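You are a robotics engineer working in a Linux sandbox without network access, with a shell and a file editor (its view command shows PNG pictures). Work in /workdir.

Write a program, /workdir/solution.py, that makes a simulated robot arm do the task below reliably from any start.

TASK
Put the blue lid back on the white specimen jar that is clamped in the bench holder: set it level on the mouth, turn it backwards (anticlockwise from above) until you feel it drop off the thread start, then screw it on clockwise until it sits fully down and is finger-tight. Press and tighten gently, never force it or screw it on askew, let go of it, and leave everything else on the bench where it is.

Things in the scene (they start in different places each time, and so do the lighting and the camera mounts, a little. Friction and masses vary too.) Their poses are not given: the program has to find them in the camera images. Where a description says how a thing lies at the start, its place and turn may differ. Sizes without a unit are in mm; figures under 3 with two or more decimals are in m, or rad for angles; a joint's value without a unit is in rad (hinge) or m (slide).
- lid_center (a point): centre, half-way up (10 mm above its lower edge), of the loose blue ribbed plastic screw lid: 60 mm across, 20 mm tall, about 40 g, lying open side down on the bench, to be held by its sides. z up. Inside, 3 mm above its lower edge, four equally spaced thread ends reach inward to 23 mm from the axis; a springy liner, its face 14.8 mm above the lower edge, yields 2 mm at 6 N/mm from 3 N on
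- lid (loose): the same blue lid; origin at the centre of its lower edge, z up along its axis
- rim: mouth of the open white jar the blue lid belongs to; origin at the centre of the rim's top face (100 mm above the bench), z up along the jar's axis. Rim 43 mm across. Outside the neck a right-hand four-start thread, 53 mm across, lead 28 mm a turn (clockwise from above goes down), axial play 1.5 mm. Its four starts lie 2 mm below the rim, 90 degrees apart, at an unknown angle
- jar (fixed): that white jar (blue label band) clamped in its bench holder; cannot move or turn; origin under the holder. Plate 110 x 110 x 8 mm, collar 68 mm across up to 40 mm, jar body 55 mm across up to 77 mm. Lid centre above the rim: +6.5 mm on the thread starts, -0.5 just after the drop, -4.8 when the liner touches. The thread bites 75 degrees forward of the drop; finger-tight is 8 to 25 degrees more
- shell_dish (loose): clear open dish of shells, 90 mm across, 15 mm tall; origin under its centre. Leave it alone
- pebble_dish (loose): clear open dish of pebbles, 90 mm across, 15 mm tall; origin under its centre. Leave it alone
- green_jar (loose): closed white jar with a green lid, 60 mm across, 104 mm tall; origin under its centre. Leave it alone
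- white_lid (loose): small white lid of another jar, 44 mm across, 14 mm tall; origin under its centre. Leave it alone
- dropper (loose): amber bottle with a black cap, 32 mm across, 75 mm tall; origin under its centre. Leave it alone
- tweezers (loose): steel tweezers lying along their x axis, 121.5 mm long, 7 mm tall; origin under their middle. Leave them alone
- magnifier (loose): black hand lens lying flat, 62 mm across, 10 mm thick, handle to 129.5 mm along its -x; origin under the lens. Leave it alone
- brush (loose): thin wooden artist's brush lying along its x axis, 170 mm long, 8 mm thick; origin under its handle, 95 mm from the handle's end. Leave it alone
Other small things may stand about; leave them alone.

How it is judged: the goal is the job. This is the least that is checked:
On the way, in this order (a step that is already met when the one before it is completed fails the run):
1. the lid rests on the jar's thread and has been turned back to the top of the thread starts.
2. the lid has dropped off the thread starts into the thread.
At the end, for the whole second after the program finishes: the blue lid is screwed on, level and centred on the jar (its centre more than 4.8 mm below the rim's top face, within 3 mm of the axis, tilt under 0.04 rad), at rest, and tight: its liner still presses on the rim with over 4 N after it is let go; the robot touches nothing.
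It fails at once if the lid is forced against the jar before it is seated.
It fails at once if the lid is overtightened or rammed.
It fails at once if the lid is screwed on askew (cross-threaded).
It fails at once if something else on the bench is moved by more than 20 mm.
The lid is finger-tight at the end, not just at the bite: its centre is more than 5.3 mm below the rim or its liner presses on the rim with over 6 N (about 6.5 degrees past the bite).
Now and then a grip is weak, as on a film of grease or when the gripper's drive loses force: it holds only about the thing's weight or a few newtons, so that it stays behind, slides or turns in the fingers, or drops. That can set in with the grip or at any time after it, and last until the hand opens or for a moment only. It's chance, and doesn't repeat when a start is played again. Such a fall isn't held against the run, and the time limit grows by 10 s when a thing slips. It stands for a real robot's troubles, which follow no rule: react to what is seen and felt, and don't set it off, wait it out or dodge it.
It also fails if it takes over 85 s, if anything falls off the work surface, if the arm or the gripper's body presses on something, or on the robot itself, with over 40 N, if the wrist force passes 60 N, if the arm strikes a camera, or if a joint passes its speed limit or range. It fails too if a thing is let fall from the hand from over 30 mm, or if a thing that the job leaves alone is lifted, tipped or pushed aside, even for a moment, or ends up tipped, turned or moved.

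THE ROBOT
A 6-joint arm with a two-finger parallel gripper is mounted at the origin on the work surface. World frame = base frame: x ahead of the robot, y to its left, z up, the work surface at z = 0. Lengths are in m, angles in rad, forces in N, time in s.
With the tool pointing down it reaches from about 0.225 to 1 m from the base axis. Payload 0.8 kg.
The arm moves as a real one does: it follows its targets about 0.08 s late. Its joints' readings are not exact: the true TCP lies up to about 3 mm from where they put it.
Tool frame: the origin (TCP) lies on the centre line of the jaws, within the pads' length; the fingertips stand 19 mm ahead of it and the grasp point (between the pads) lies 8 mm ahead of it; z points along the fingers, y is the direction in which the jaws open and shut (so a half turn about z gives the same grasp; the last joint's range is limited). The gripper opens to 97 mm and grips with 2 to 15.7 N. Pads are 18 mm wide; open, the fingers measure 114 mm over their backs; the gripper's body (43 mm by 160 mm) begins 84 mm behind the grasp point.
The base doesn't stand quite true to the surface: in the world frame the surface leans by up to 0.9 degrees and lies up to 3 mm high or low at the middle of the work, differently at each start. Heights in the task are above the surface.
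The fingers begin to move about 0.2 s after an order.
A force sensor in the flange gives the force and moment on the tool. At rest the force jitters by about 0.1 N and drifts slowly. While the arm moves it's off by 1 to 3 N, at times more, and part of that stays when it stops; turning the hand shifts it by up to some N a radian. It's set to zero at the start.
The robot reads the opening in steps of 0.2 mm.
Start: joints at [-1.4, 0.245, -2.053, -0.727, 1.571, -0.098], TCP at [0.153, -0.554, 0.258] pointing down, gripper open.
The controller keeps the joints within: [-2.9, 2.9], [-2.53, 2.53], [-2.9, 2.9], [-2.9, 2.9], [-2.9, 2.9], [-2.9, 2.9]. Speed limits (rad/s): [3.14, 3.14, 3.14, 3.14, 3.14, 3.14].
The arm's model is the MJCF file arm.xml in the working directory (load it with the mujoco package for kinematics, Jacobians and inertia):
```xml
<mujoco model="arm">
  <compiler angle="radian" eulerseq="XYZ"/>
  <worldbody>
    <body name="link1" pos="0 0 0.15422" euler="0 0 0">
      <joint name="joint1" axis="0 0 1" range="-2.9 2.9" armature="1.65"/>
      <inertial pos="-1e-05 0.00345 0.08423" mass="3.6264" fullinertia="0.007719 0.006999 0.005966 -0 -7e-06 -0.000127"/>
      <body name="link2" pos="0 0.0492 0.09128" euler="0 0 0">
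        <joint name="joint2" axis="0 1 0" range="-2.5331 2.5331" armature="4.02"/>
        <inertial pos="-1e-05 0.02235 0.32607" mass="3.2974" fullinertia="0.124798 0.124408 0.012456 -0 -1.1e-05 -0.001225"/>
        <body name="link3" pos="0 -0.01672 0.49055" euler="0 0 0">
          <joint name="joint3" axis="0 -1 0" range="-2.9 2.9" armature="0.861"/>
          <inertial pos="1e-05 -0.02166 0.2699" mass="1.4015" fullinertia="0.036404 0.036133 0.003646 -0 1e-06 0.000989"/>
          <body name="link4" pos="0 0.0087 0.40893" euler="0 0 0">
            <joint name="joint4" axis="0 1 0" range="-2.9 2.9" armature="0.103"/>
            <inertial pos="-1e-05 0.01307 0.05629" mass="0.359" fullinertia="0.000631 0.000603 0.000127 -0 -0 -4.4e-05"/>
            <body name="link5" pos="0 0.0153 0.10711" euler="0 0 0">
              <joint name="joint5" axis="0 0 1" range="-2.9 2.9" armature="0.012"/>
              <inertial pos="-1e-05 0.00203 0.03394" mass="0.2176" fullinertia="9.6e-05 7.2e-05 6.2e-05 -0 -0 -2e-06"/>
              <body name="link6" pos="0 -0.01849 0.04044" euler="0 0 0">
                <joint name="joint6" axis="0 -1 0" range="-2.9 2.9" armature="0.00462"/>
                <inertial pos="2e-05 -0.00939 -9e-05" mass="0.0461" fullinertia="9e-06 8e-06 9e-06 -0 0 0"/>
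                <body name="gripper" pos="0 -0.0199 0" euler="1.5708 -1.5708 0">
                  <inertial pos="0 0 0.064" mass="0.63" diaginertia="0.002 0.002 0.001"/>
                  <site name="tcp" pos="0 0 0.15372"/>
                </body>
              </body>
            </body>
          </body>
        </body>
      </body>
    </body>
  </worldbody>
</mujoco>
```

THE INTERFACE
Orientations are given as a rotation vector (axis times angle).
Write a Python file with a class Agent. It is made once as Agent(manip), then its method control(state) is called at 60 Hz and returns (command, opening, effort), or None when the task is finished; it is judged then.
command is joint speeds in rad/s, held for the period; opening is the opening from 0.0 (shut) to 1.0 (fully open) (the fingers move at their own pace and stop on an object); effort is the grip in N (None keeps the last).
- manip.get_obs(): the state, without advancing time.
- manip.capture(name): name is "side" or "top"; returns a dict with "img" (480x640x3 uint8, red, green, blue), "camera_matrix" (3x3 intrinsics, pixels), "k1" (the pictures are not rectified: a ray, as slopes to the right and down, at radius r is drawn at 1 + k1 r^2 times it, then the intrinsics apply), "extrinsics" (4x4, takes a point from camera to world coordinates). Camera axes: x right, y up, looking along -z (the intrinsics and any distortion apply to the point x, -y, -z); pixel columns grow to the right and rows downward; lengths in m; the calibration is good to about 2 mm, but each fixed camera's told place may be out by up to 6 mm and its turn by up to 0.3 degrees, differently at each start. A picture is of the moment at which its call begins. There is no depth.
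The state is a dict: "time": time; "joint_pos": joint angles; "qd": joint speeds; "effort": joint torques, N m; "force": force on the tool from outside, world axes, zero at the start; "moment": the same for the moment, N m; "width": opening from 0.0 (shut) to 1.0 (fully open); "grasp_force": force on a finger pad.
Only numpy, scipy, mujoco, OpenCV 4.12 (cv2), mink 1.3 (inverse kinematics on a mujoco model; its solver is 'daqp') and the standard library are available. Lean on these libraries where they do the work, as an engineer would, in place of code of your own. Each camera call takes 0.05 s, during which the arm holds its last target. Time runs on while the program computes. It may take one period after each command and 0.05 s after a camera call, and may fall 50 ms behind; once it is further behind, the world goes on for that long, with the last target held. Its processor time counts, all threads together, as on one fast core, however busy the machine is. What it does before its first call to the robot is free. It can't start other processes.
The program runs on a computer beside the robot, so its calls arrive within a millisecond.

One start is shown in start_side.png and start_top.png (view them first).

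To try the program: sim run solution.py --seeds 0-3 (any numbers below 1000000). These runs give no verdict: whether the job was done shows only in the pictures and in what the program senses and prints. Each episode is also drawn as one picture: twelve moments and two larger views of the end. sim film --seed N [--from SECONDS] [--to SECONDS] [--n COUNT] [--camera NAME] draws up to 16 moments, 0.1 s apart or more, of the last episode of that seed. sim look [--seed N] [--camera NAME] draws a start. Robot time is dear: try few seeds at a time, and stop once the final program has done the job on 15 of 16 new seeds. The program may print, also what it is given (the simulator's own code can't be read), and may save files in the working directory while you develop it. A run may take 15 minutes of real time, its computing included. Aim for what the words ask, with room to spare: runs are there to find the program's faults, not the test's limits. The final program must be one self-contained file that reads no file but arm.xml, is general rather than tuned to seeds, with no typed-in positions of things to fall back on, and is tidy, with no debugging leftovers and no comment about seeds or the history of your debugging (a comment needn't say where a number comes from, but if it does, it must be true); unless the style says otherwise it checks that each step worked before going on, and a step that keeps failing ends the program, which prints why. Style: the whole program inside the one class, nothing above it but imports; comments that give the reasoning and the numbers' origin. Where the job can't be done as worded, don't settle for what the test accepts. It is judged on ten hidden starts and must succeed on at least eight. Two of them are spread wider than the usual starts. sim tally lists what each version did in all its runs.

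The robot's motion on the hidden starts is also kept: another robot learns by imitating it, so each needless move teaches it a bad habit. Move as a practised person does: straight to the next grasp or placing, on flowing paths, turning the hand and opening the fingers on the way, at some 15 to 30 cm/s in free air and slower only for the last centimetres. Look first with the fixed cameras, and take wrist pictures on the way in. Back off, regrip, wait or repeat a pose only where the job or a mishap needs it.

View /workdir/start_side.png

View /workdir/start_top.png

```bash
cd /workdir; ls -la; cat arm.xml; sim --help; sim run --help; sim film --help; sim look --help; nproc
```

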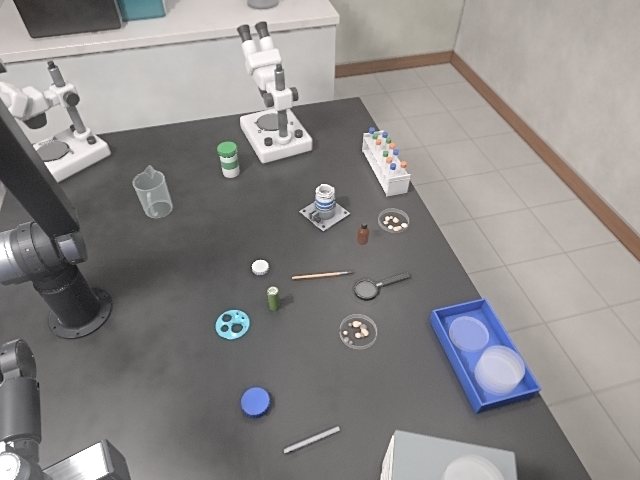

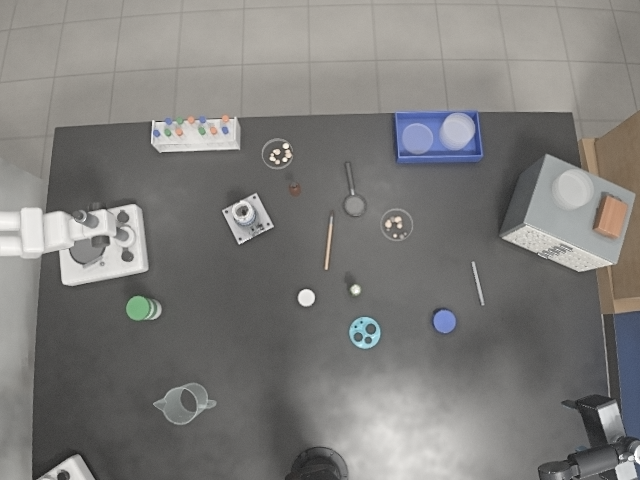

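```text
total 760
drwxr-xr-x  3 agent agent   4096 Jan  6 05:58 .
drwxr-xr-x 23 root  root    4096 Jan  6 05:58 ..
-rw-r--r--  1 agent agent   2066 Jan  1  1970 arm.xml
drwxr-xr-x  2 agent agent   4096 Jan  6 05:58 pics
-rw-r--r--  1 agent agent 384554 Jan  1  1970 start_side.png
-rw-r--r--  1 agent agent 373071 Jan  1  1970 start_top.png
<mujoco model="arm">
  <compiler angle="radian" eulerseq="XYZ"/>
  <worldbody>
    <body name="link1" pos="0 0 0.15422" euler="0 0 0">
      <joint name="joint1" axis="0 0 1" range="-2.9 2.9" armature="1.65"/>
      <inertial pos="-1e-05 0.00345 0.08423" mass="3.6264" fullinertia="0.007719 0.006999 0.005966 -0 -7e-06 -0.000127"/>
      <body name="link2" pos="0 0.0492 0.09128" euler="0 0 0">
        <joint name="joint2" axis="0 1 0" range="-2.5331 2.5331" armature="4.02"/>
        <inertial pos="-1e-05 0.02235 0.32607" mass="3.2974" fullinertia="0.124798 0.124408 0.012456 -0 -1.1e-05 -0.001225"/>
        <body name="link3" pos="0 -0.01672 0.49055" euler="0 0 0">
          <joint name="joint3" axis="0 -1 0" range="-2.9 2.9" armature="0.861"/>
          <inertial pos="1e-05 -0.02166 0.2699" mass="1.4015" fullinertia="0.036404 0.036133 0.003646 -0 1e-06 0.000989"/>
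          <body name="link4" pos="0 0.0087 0.40893" euler="0 0 0">
            <joint name="joint4" axis="0 1 0" range="-2.9 2.9" armature="0.103"/>
            <inertial pos="-1e-05 0.01307 0.05629" mass="0.359" fullinertia="0.000631 0.000603 0.000127 -0 -0 -4.4e-05"/>
            <body name="link5" pos="0 0.0153 0.10711" euler="0 0 0">
              <joint name="joint5" axis="0 0 1" range="-2.9 2.9" armature="0.012"/>
              <inertial pos="-1e-05 0.00203 0.03394" mass="0.2176" fullinertia="9.6e-05 7.2e-05 6.2e-05 -0 -0 -2e-06"/>
              <body name="link6" pos="0 -0.01849 0.04044" euler="0 0 0">
                <joint name="joint6" axis="0 -1 0" range="-2.9 2.9" armature="0.00462"/>
                <inertial pos="2e-05 -0.00939 -9e-05" mass="0.0461" fullinertia="9e-06 8e-06 9e-06 -0 0 0"/>
                <body name="gripper" pos="0 -0.0199 0" euler="1.5708 -1.5708 0">
                  <inertial pos="0 0 0.064" mass="0.63" diaginertia="0.002 0.002 0.001"/>
                  <site name="tcp" pos="0 0 0.15372"/>
                </body>
              </body>
            </body>
          </body>
        </body>
      </body>
    </body>
  </worldbody>
</mujoco>usage: sim [-h] {run,look,film,tally} ...

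positional arguments:
  {run,look,film,tally}

options:
  -h, --help            show this help message and exit
usage: sim run [-h] [--seeds SEEDS] [--film] program

positional arguments:
  program

options:
  -h, --help     show this help message and exit
  --seeds SEEDS
  --film
usage: sim film [-h] [--seed SEED] [--from START] [--to STOP] [--n N]
                [--camera CAMERA]

options:
  -h, --help       show this help message and exit
  --seed SEED
  --from START
  --to STOP
  --n N
  --camera CAMERA
usage: sim look [-h] [--seed SEED] [--camera CAMERA]

options:
  -h, --help       show this help message and exit
  --seed SEED
  --camera CAMERA
4
```

```bash
cd /workdir; mkdir -p dev; cat > dev/probe.py <<'E'
import numpy as np, pickle, time, os
class Agent:
    def __init__(s,m):
        s.m=m
        d={n:m.capture(n) for n in ('side','top')}
        d['obs']=m.get_obs()
        print(d['obs'])
        for n in ('side','top'): print({k:v for k,v in d[n].items() if k!='img'})
        print(os.getcwd())
        pickle.dump(d,open('dev/cap_%d.pkl'%int(time.time()*1000),'wb'))
    def control(s,st): return None
E
sim run dev/probe.py --seeds 0-1; sim look --seed 2; ls pics dev
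```

```text
seed 0: ran (1.4 s)
  peaks (forces smoothed over 0.04 s; joint_speed as a share of its limit): {'wrist_N': 0.02, 'joint_speed': 0.0}
  printed:
    {'time': 0.1, 'joint_pos': array([-1.40039611,  0.24579413, -2.05320459, -0.72615485,  1.57079893,
           -0.09839954]), 'qd': array([ 0.00072855, -0.00125834,  0.00273459,  0.00136682,  0.00059639,
            0.00174851]), 'effort': array([-2.74924738e-02, -1.36463917e+01,  1.03220700e+01, -1.50420188e+00,
            9.01342120e-03,  5.63268544e-03]), 'force': array([ 0.00258141, -0.14292683,  0.04778756]), 'moment': array([-0.00267958, -0.00280213, -0.00197256]), 'grasp_force': 0.0, 'width': 1.0001967688483844}
    {'camera_matrix': array([[450.93872163,   0.        , 313.65497686],
           [  0.        , 450.93872163, 239.50788423],
           [  0.        ,   0.        ,   1.        ]]), 'k1': -0.0078658637291462, 'extrinsics': array([[ 0.97424041,  0.16635316, -0.1522572 ,  0.4407701 ],
           [-0.22549909,  0.72582845, -0.649864  , -0.75147065],
           [ 0.00240568,  0.66745763,  0.74464389,  0.93394072],
           [ 0.        ,  0.        ,  0.        ,  1.        ]])}
    {'camera_matrix': array([[454.52792569,   0.        , 314.14961573],
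           [  0.        , 454.52792569, 233.12590426],
           [  0.        ,   0.        ,   1.        ]]), 'k1': -0.11232155260197148, 'extrinsics': array([[-0.00729602,  0.9829453 , -0.18375338,  0.40323078],
           [-0.99995173, -0.008381  , -0.00512856, -0.02008023],
           [-0.00658113,  0.18370709,  0.982959  ,  1.21077822],
           [ 0.        ,  0.        ,  0.        ,  1.        ]])}
    /workdir
seed 1: ran (1.4 s)
  peaks (forces smoothed over 0.04 s; joint_speed as a share of its limit): {'wrist_N': 0.01, 'joint_speed': 0.0}
  printed:
    {'time': 0.1, 'joint_pos': array([-1.40041231,  0.24579844, -2.05319971, -0.72615337,  1.57078593,
           -0.09839904]), 'qd': array([ 0.00163737, -0.0007521 ,  0.00439044,  0.00282415,  0.00114311,
            0.00087778]), 'effort': array([ 1.68532315e-01, -1.37474944e+01,  1.02586592e+01, -1.48548103e+00,
            4.21075146e-03,  1.04403996e-02]), 'force': array([ 0.20213441, -0.0216054 ,  0.05471132]), 'moment': array([ 0.00242789,  0.00514012, -0.00165451]), 'grasp_force': 0.0, 'width': 1.0001967688483844}
    {'camera_matrix': array([[450.93872163,   0.        , 313.65497686],
           [  0.        , 450.93872163, 239.50788423],
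           [  0.        ,   0.        ,   1.        ]]), 'k1': -0.0078658637291462, 'extrinsics': array([[ 0.96759674,  0.20983298, -0.14045163,  0.45159212],
           [-0.2506568 ,  0.73112275, -0.63453186, -0.72819506],
           [-0.03045833,  0.64917612,  0.76002806,  0.95539272],
           [ 0.        ,  0.        ,  0.        ,  1.        ]])}
    {'camera_matrix': array([[454.52792569,   0.        , 314.14961573],
           [  0.        , 454.52792569, 233.12590426],
           [  0.        ,   0.        ,   1.        ]]), 'k1': -0.11232155260197148, 'extrinsics': array([[-0.02019291,  0.98364221, -0.17899791,  0.39982017],
           [-0.99979333, -0.02028793,  0.00129986,  0.00129506],
           [-0.0023529 ,  0.17898716,  0.9838486 ,  1.23239317],
           [ 0.        ,  0.        ,  0.        ,  1.        ]])}
    /workdir
2 run
picture: /workdir/pics/look_1.png
dev:
cap_1799215169779.pkl
cap_1799215170200.pkl
probe.py

pics:
look_1.png
```

```bash
cd /workdir; cat > dev/probe.py <<'E'
import numpy as np, pickle, time, os
class Agent:
    def __init__(s,m):
        d={n:m.capture(n) for n in ('side','top')}
        pickle.dump(d,open('dev/cap_%d.pkl'%int(time.time()*1000),'wb'))
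    def control(s,st): return None
E
sim run dev/probe.py --seeds 2-11 | tail -3
cat > dev/mont.py <<'E'
import pickle,glob,cv2,numpy as np
fs=sorted(glob.glob('dev/cap_*.pkl'))
for n in('top','side'):
    ims=[pickle.load(open(f,'rb'))[n]['img'][...,::-1] for f in fs[:12]]
    cv2.imwrite(f'pics/m_{n}.png',np.vstack([np.hstack(ims[i:i+3]) for i in range(0,12,3)]))
E
python dev/mont.py
```

View /workdir/pics/m_top.png

View /workdir/pics/m_side.png

```text
seed 11: ran (1.4 s)
  peaks (forces smoothed over 0.04 s; joint_speed as a share of its limit): {'wrist_N': 0.02, 'joint_speed': 0.0}
10 run
```

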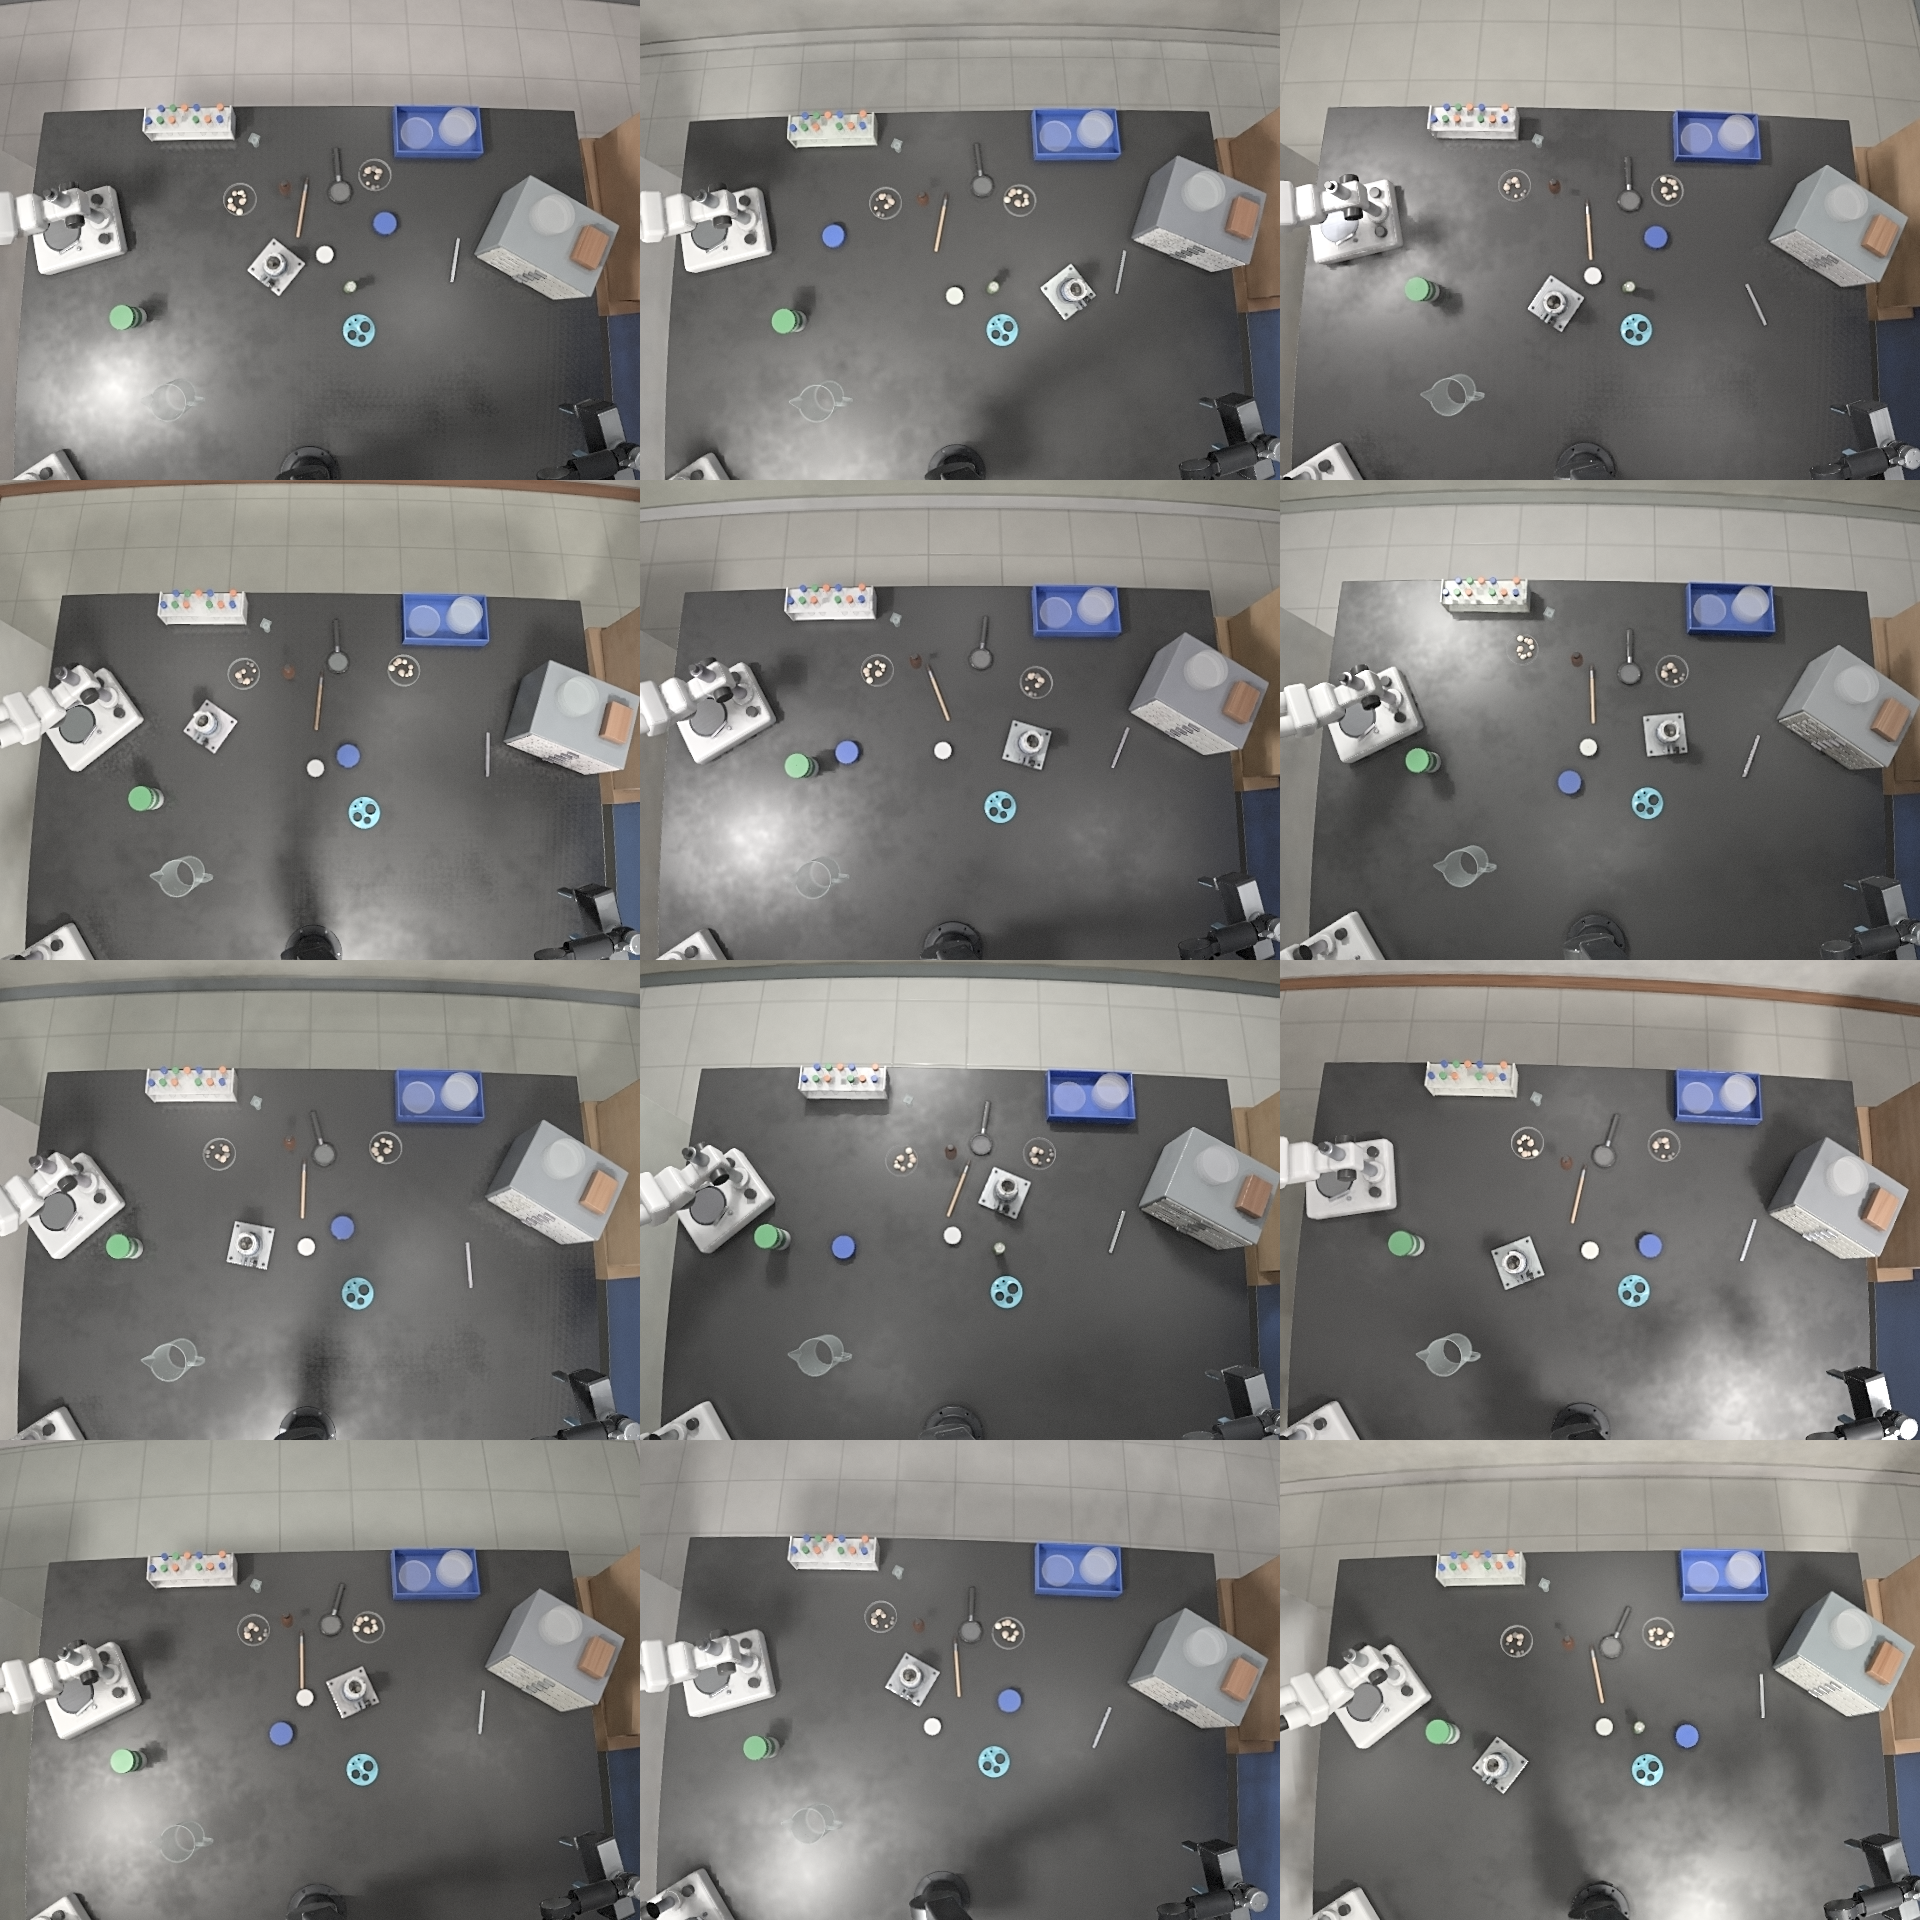

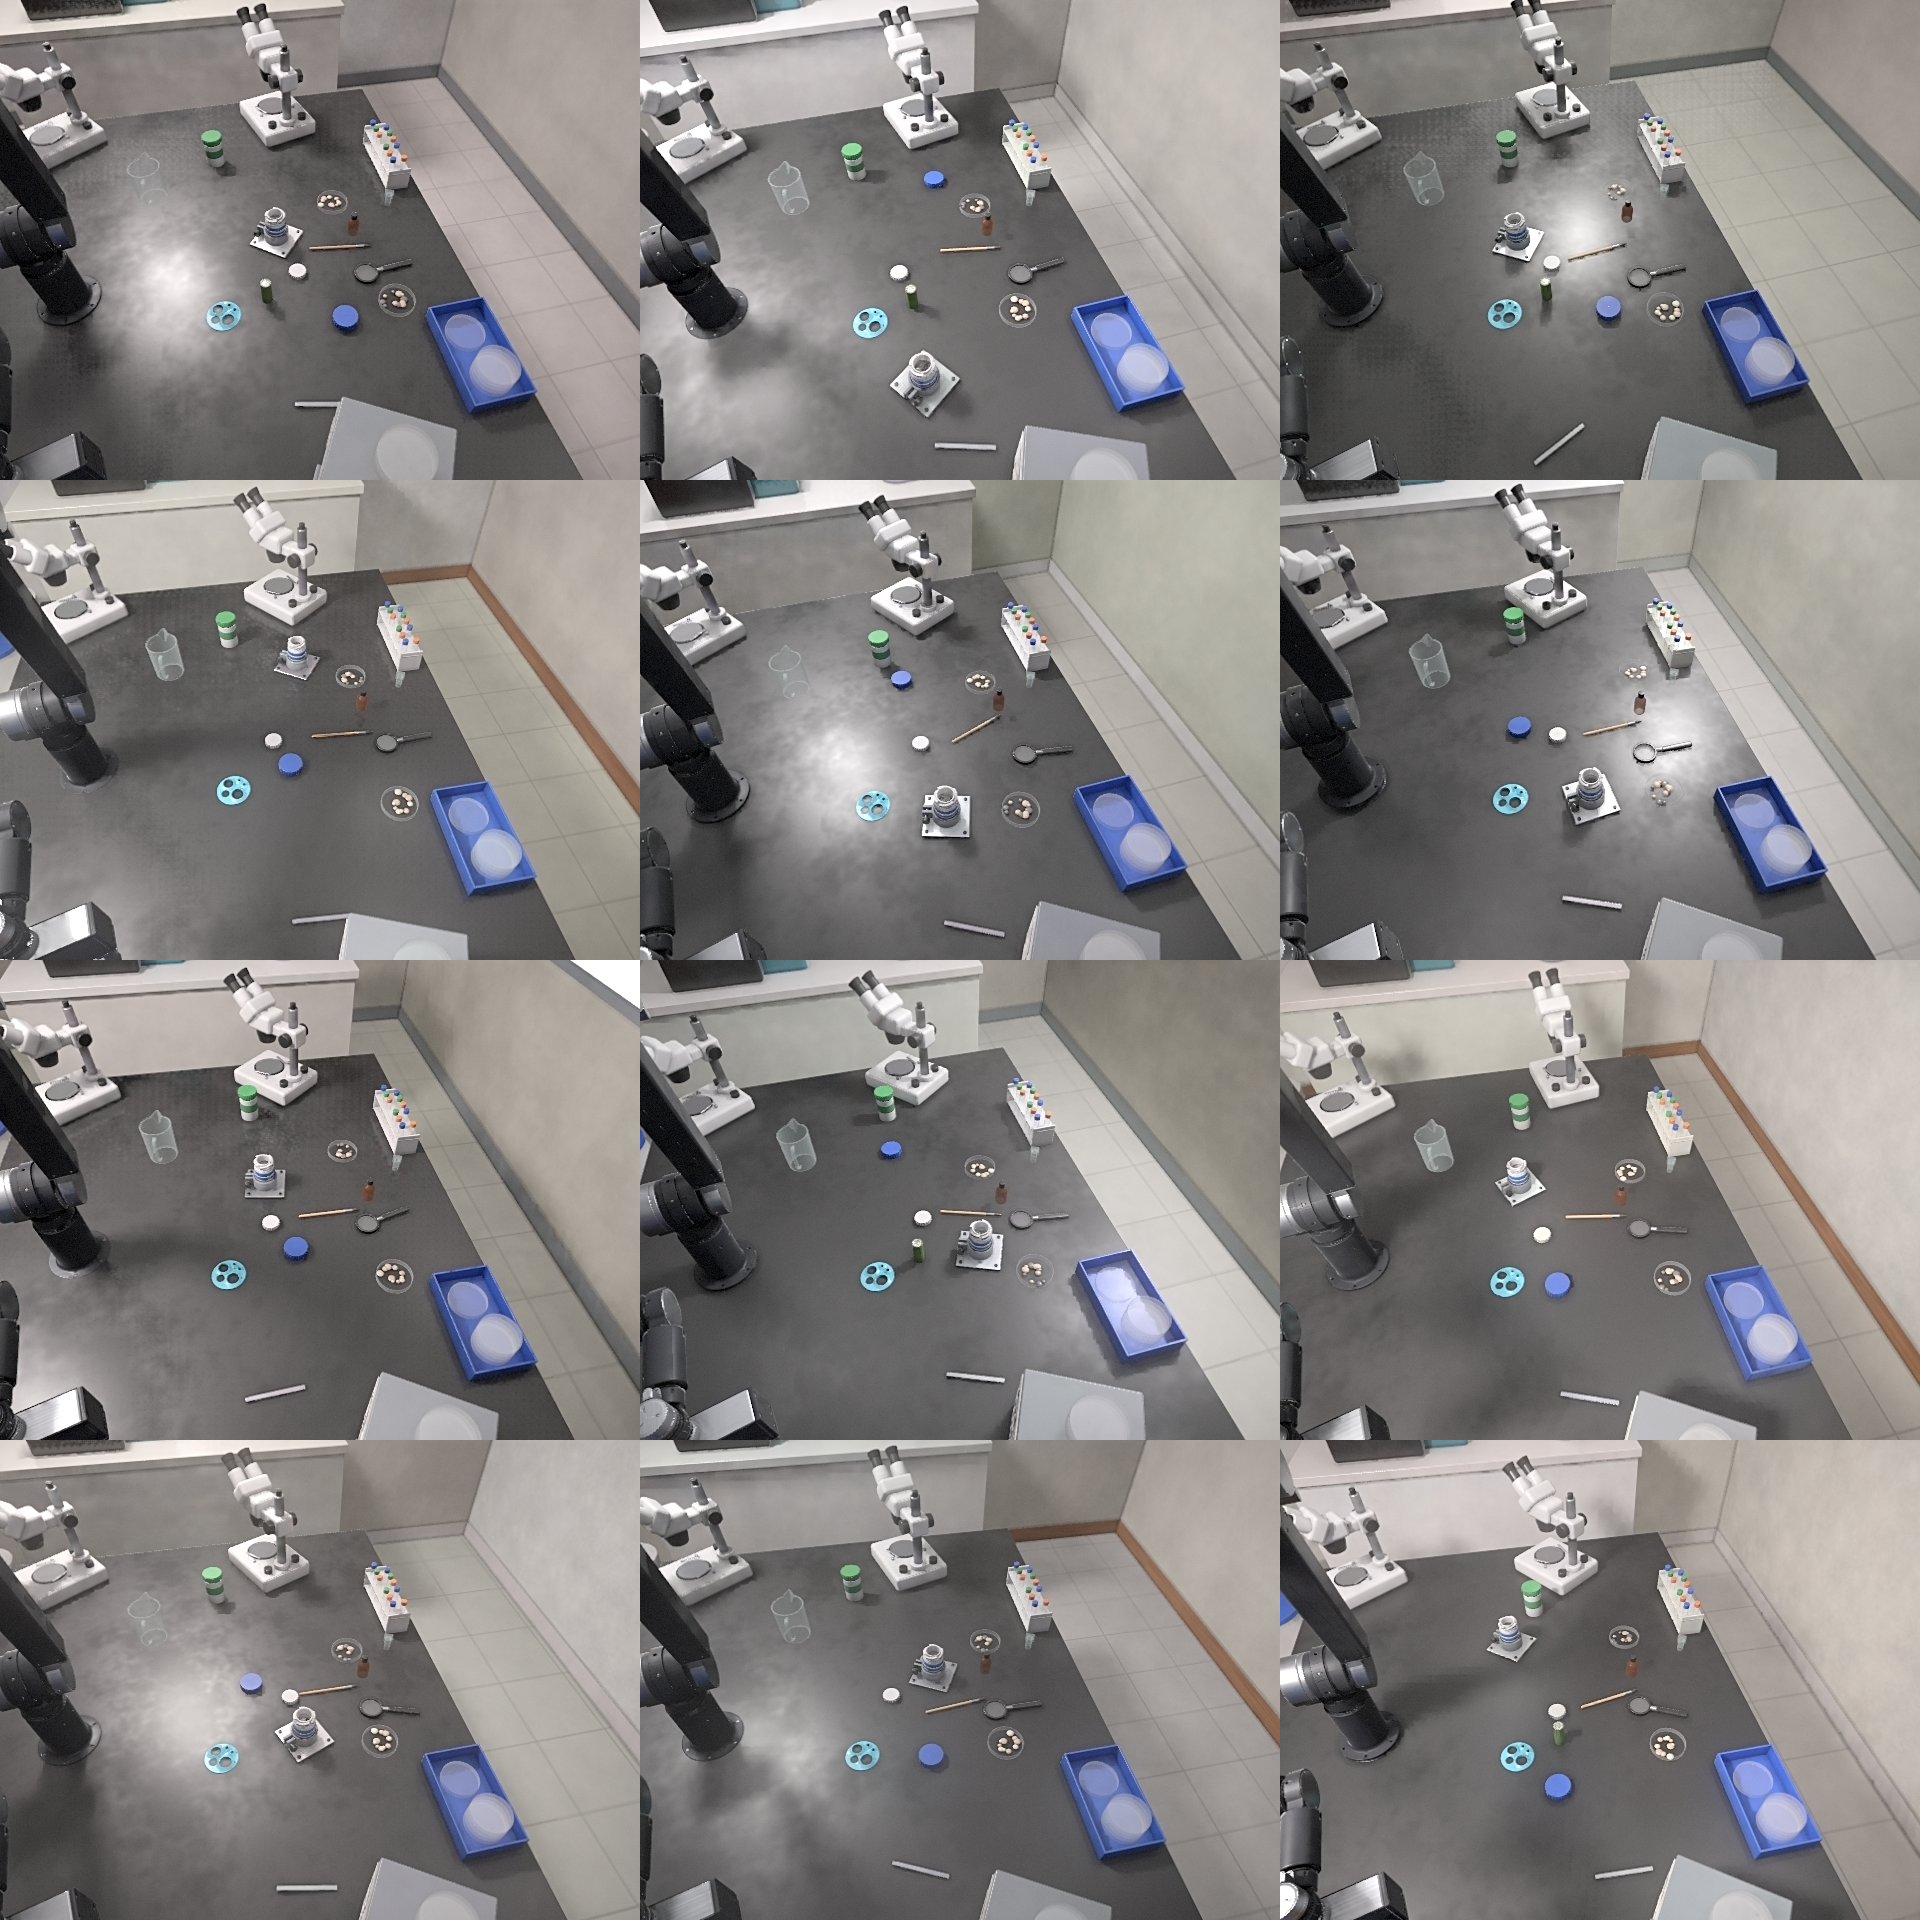

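```bash
cd /workdir; cat > dev/zoom.py <<'E'
import pickle,glob,cv2,numpy as np
fs=sorted(glob.glob('dev/cap_*.pkl'))
T=[(275,266),(428,291),(275,303),(210,246),(387,265),(385,254)]
S=[(276,230),(285,380),(238,235),(297,177),(306,332),(310,314)]
rows=[[],[]]
for i in range(6):
    d=pickle.load(open(fs[i],'rb'))
    for r,(n,P) in enumerate((('top',T),('side',S))):
        x,y=P[i]; rows[r].append(cv2.resize(d[n]['img'][y-40:y+40,x-40:x+40,::-1],None,fx=7,fy=7,interpolation=cv2.INTER_CUBIC))
cv2.imwrite('pics/z.png',np.vstack([np.hstack(rows[0][:3]),np.hstack(rows[1][:3]),np.hstack(rows[0][3:]),np.hstack(rows[1][3:])]))
E
python dev/zoom.py
```

View /workdir/pics/z.png

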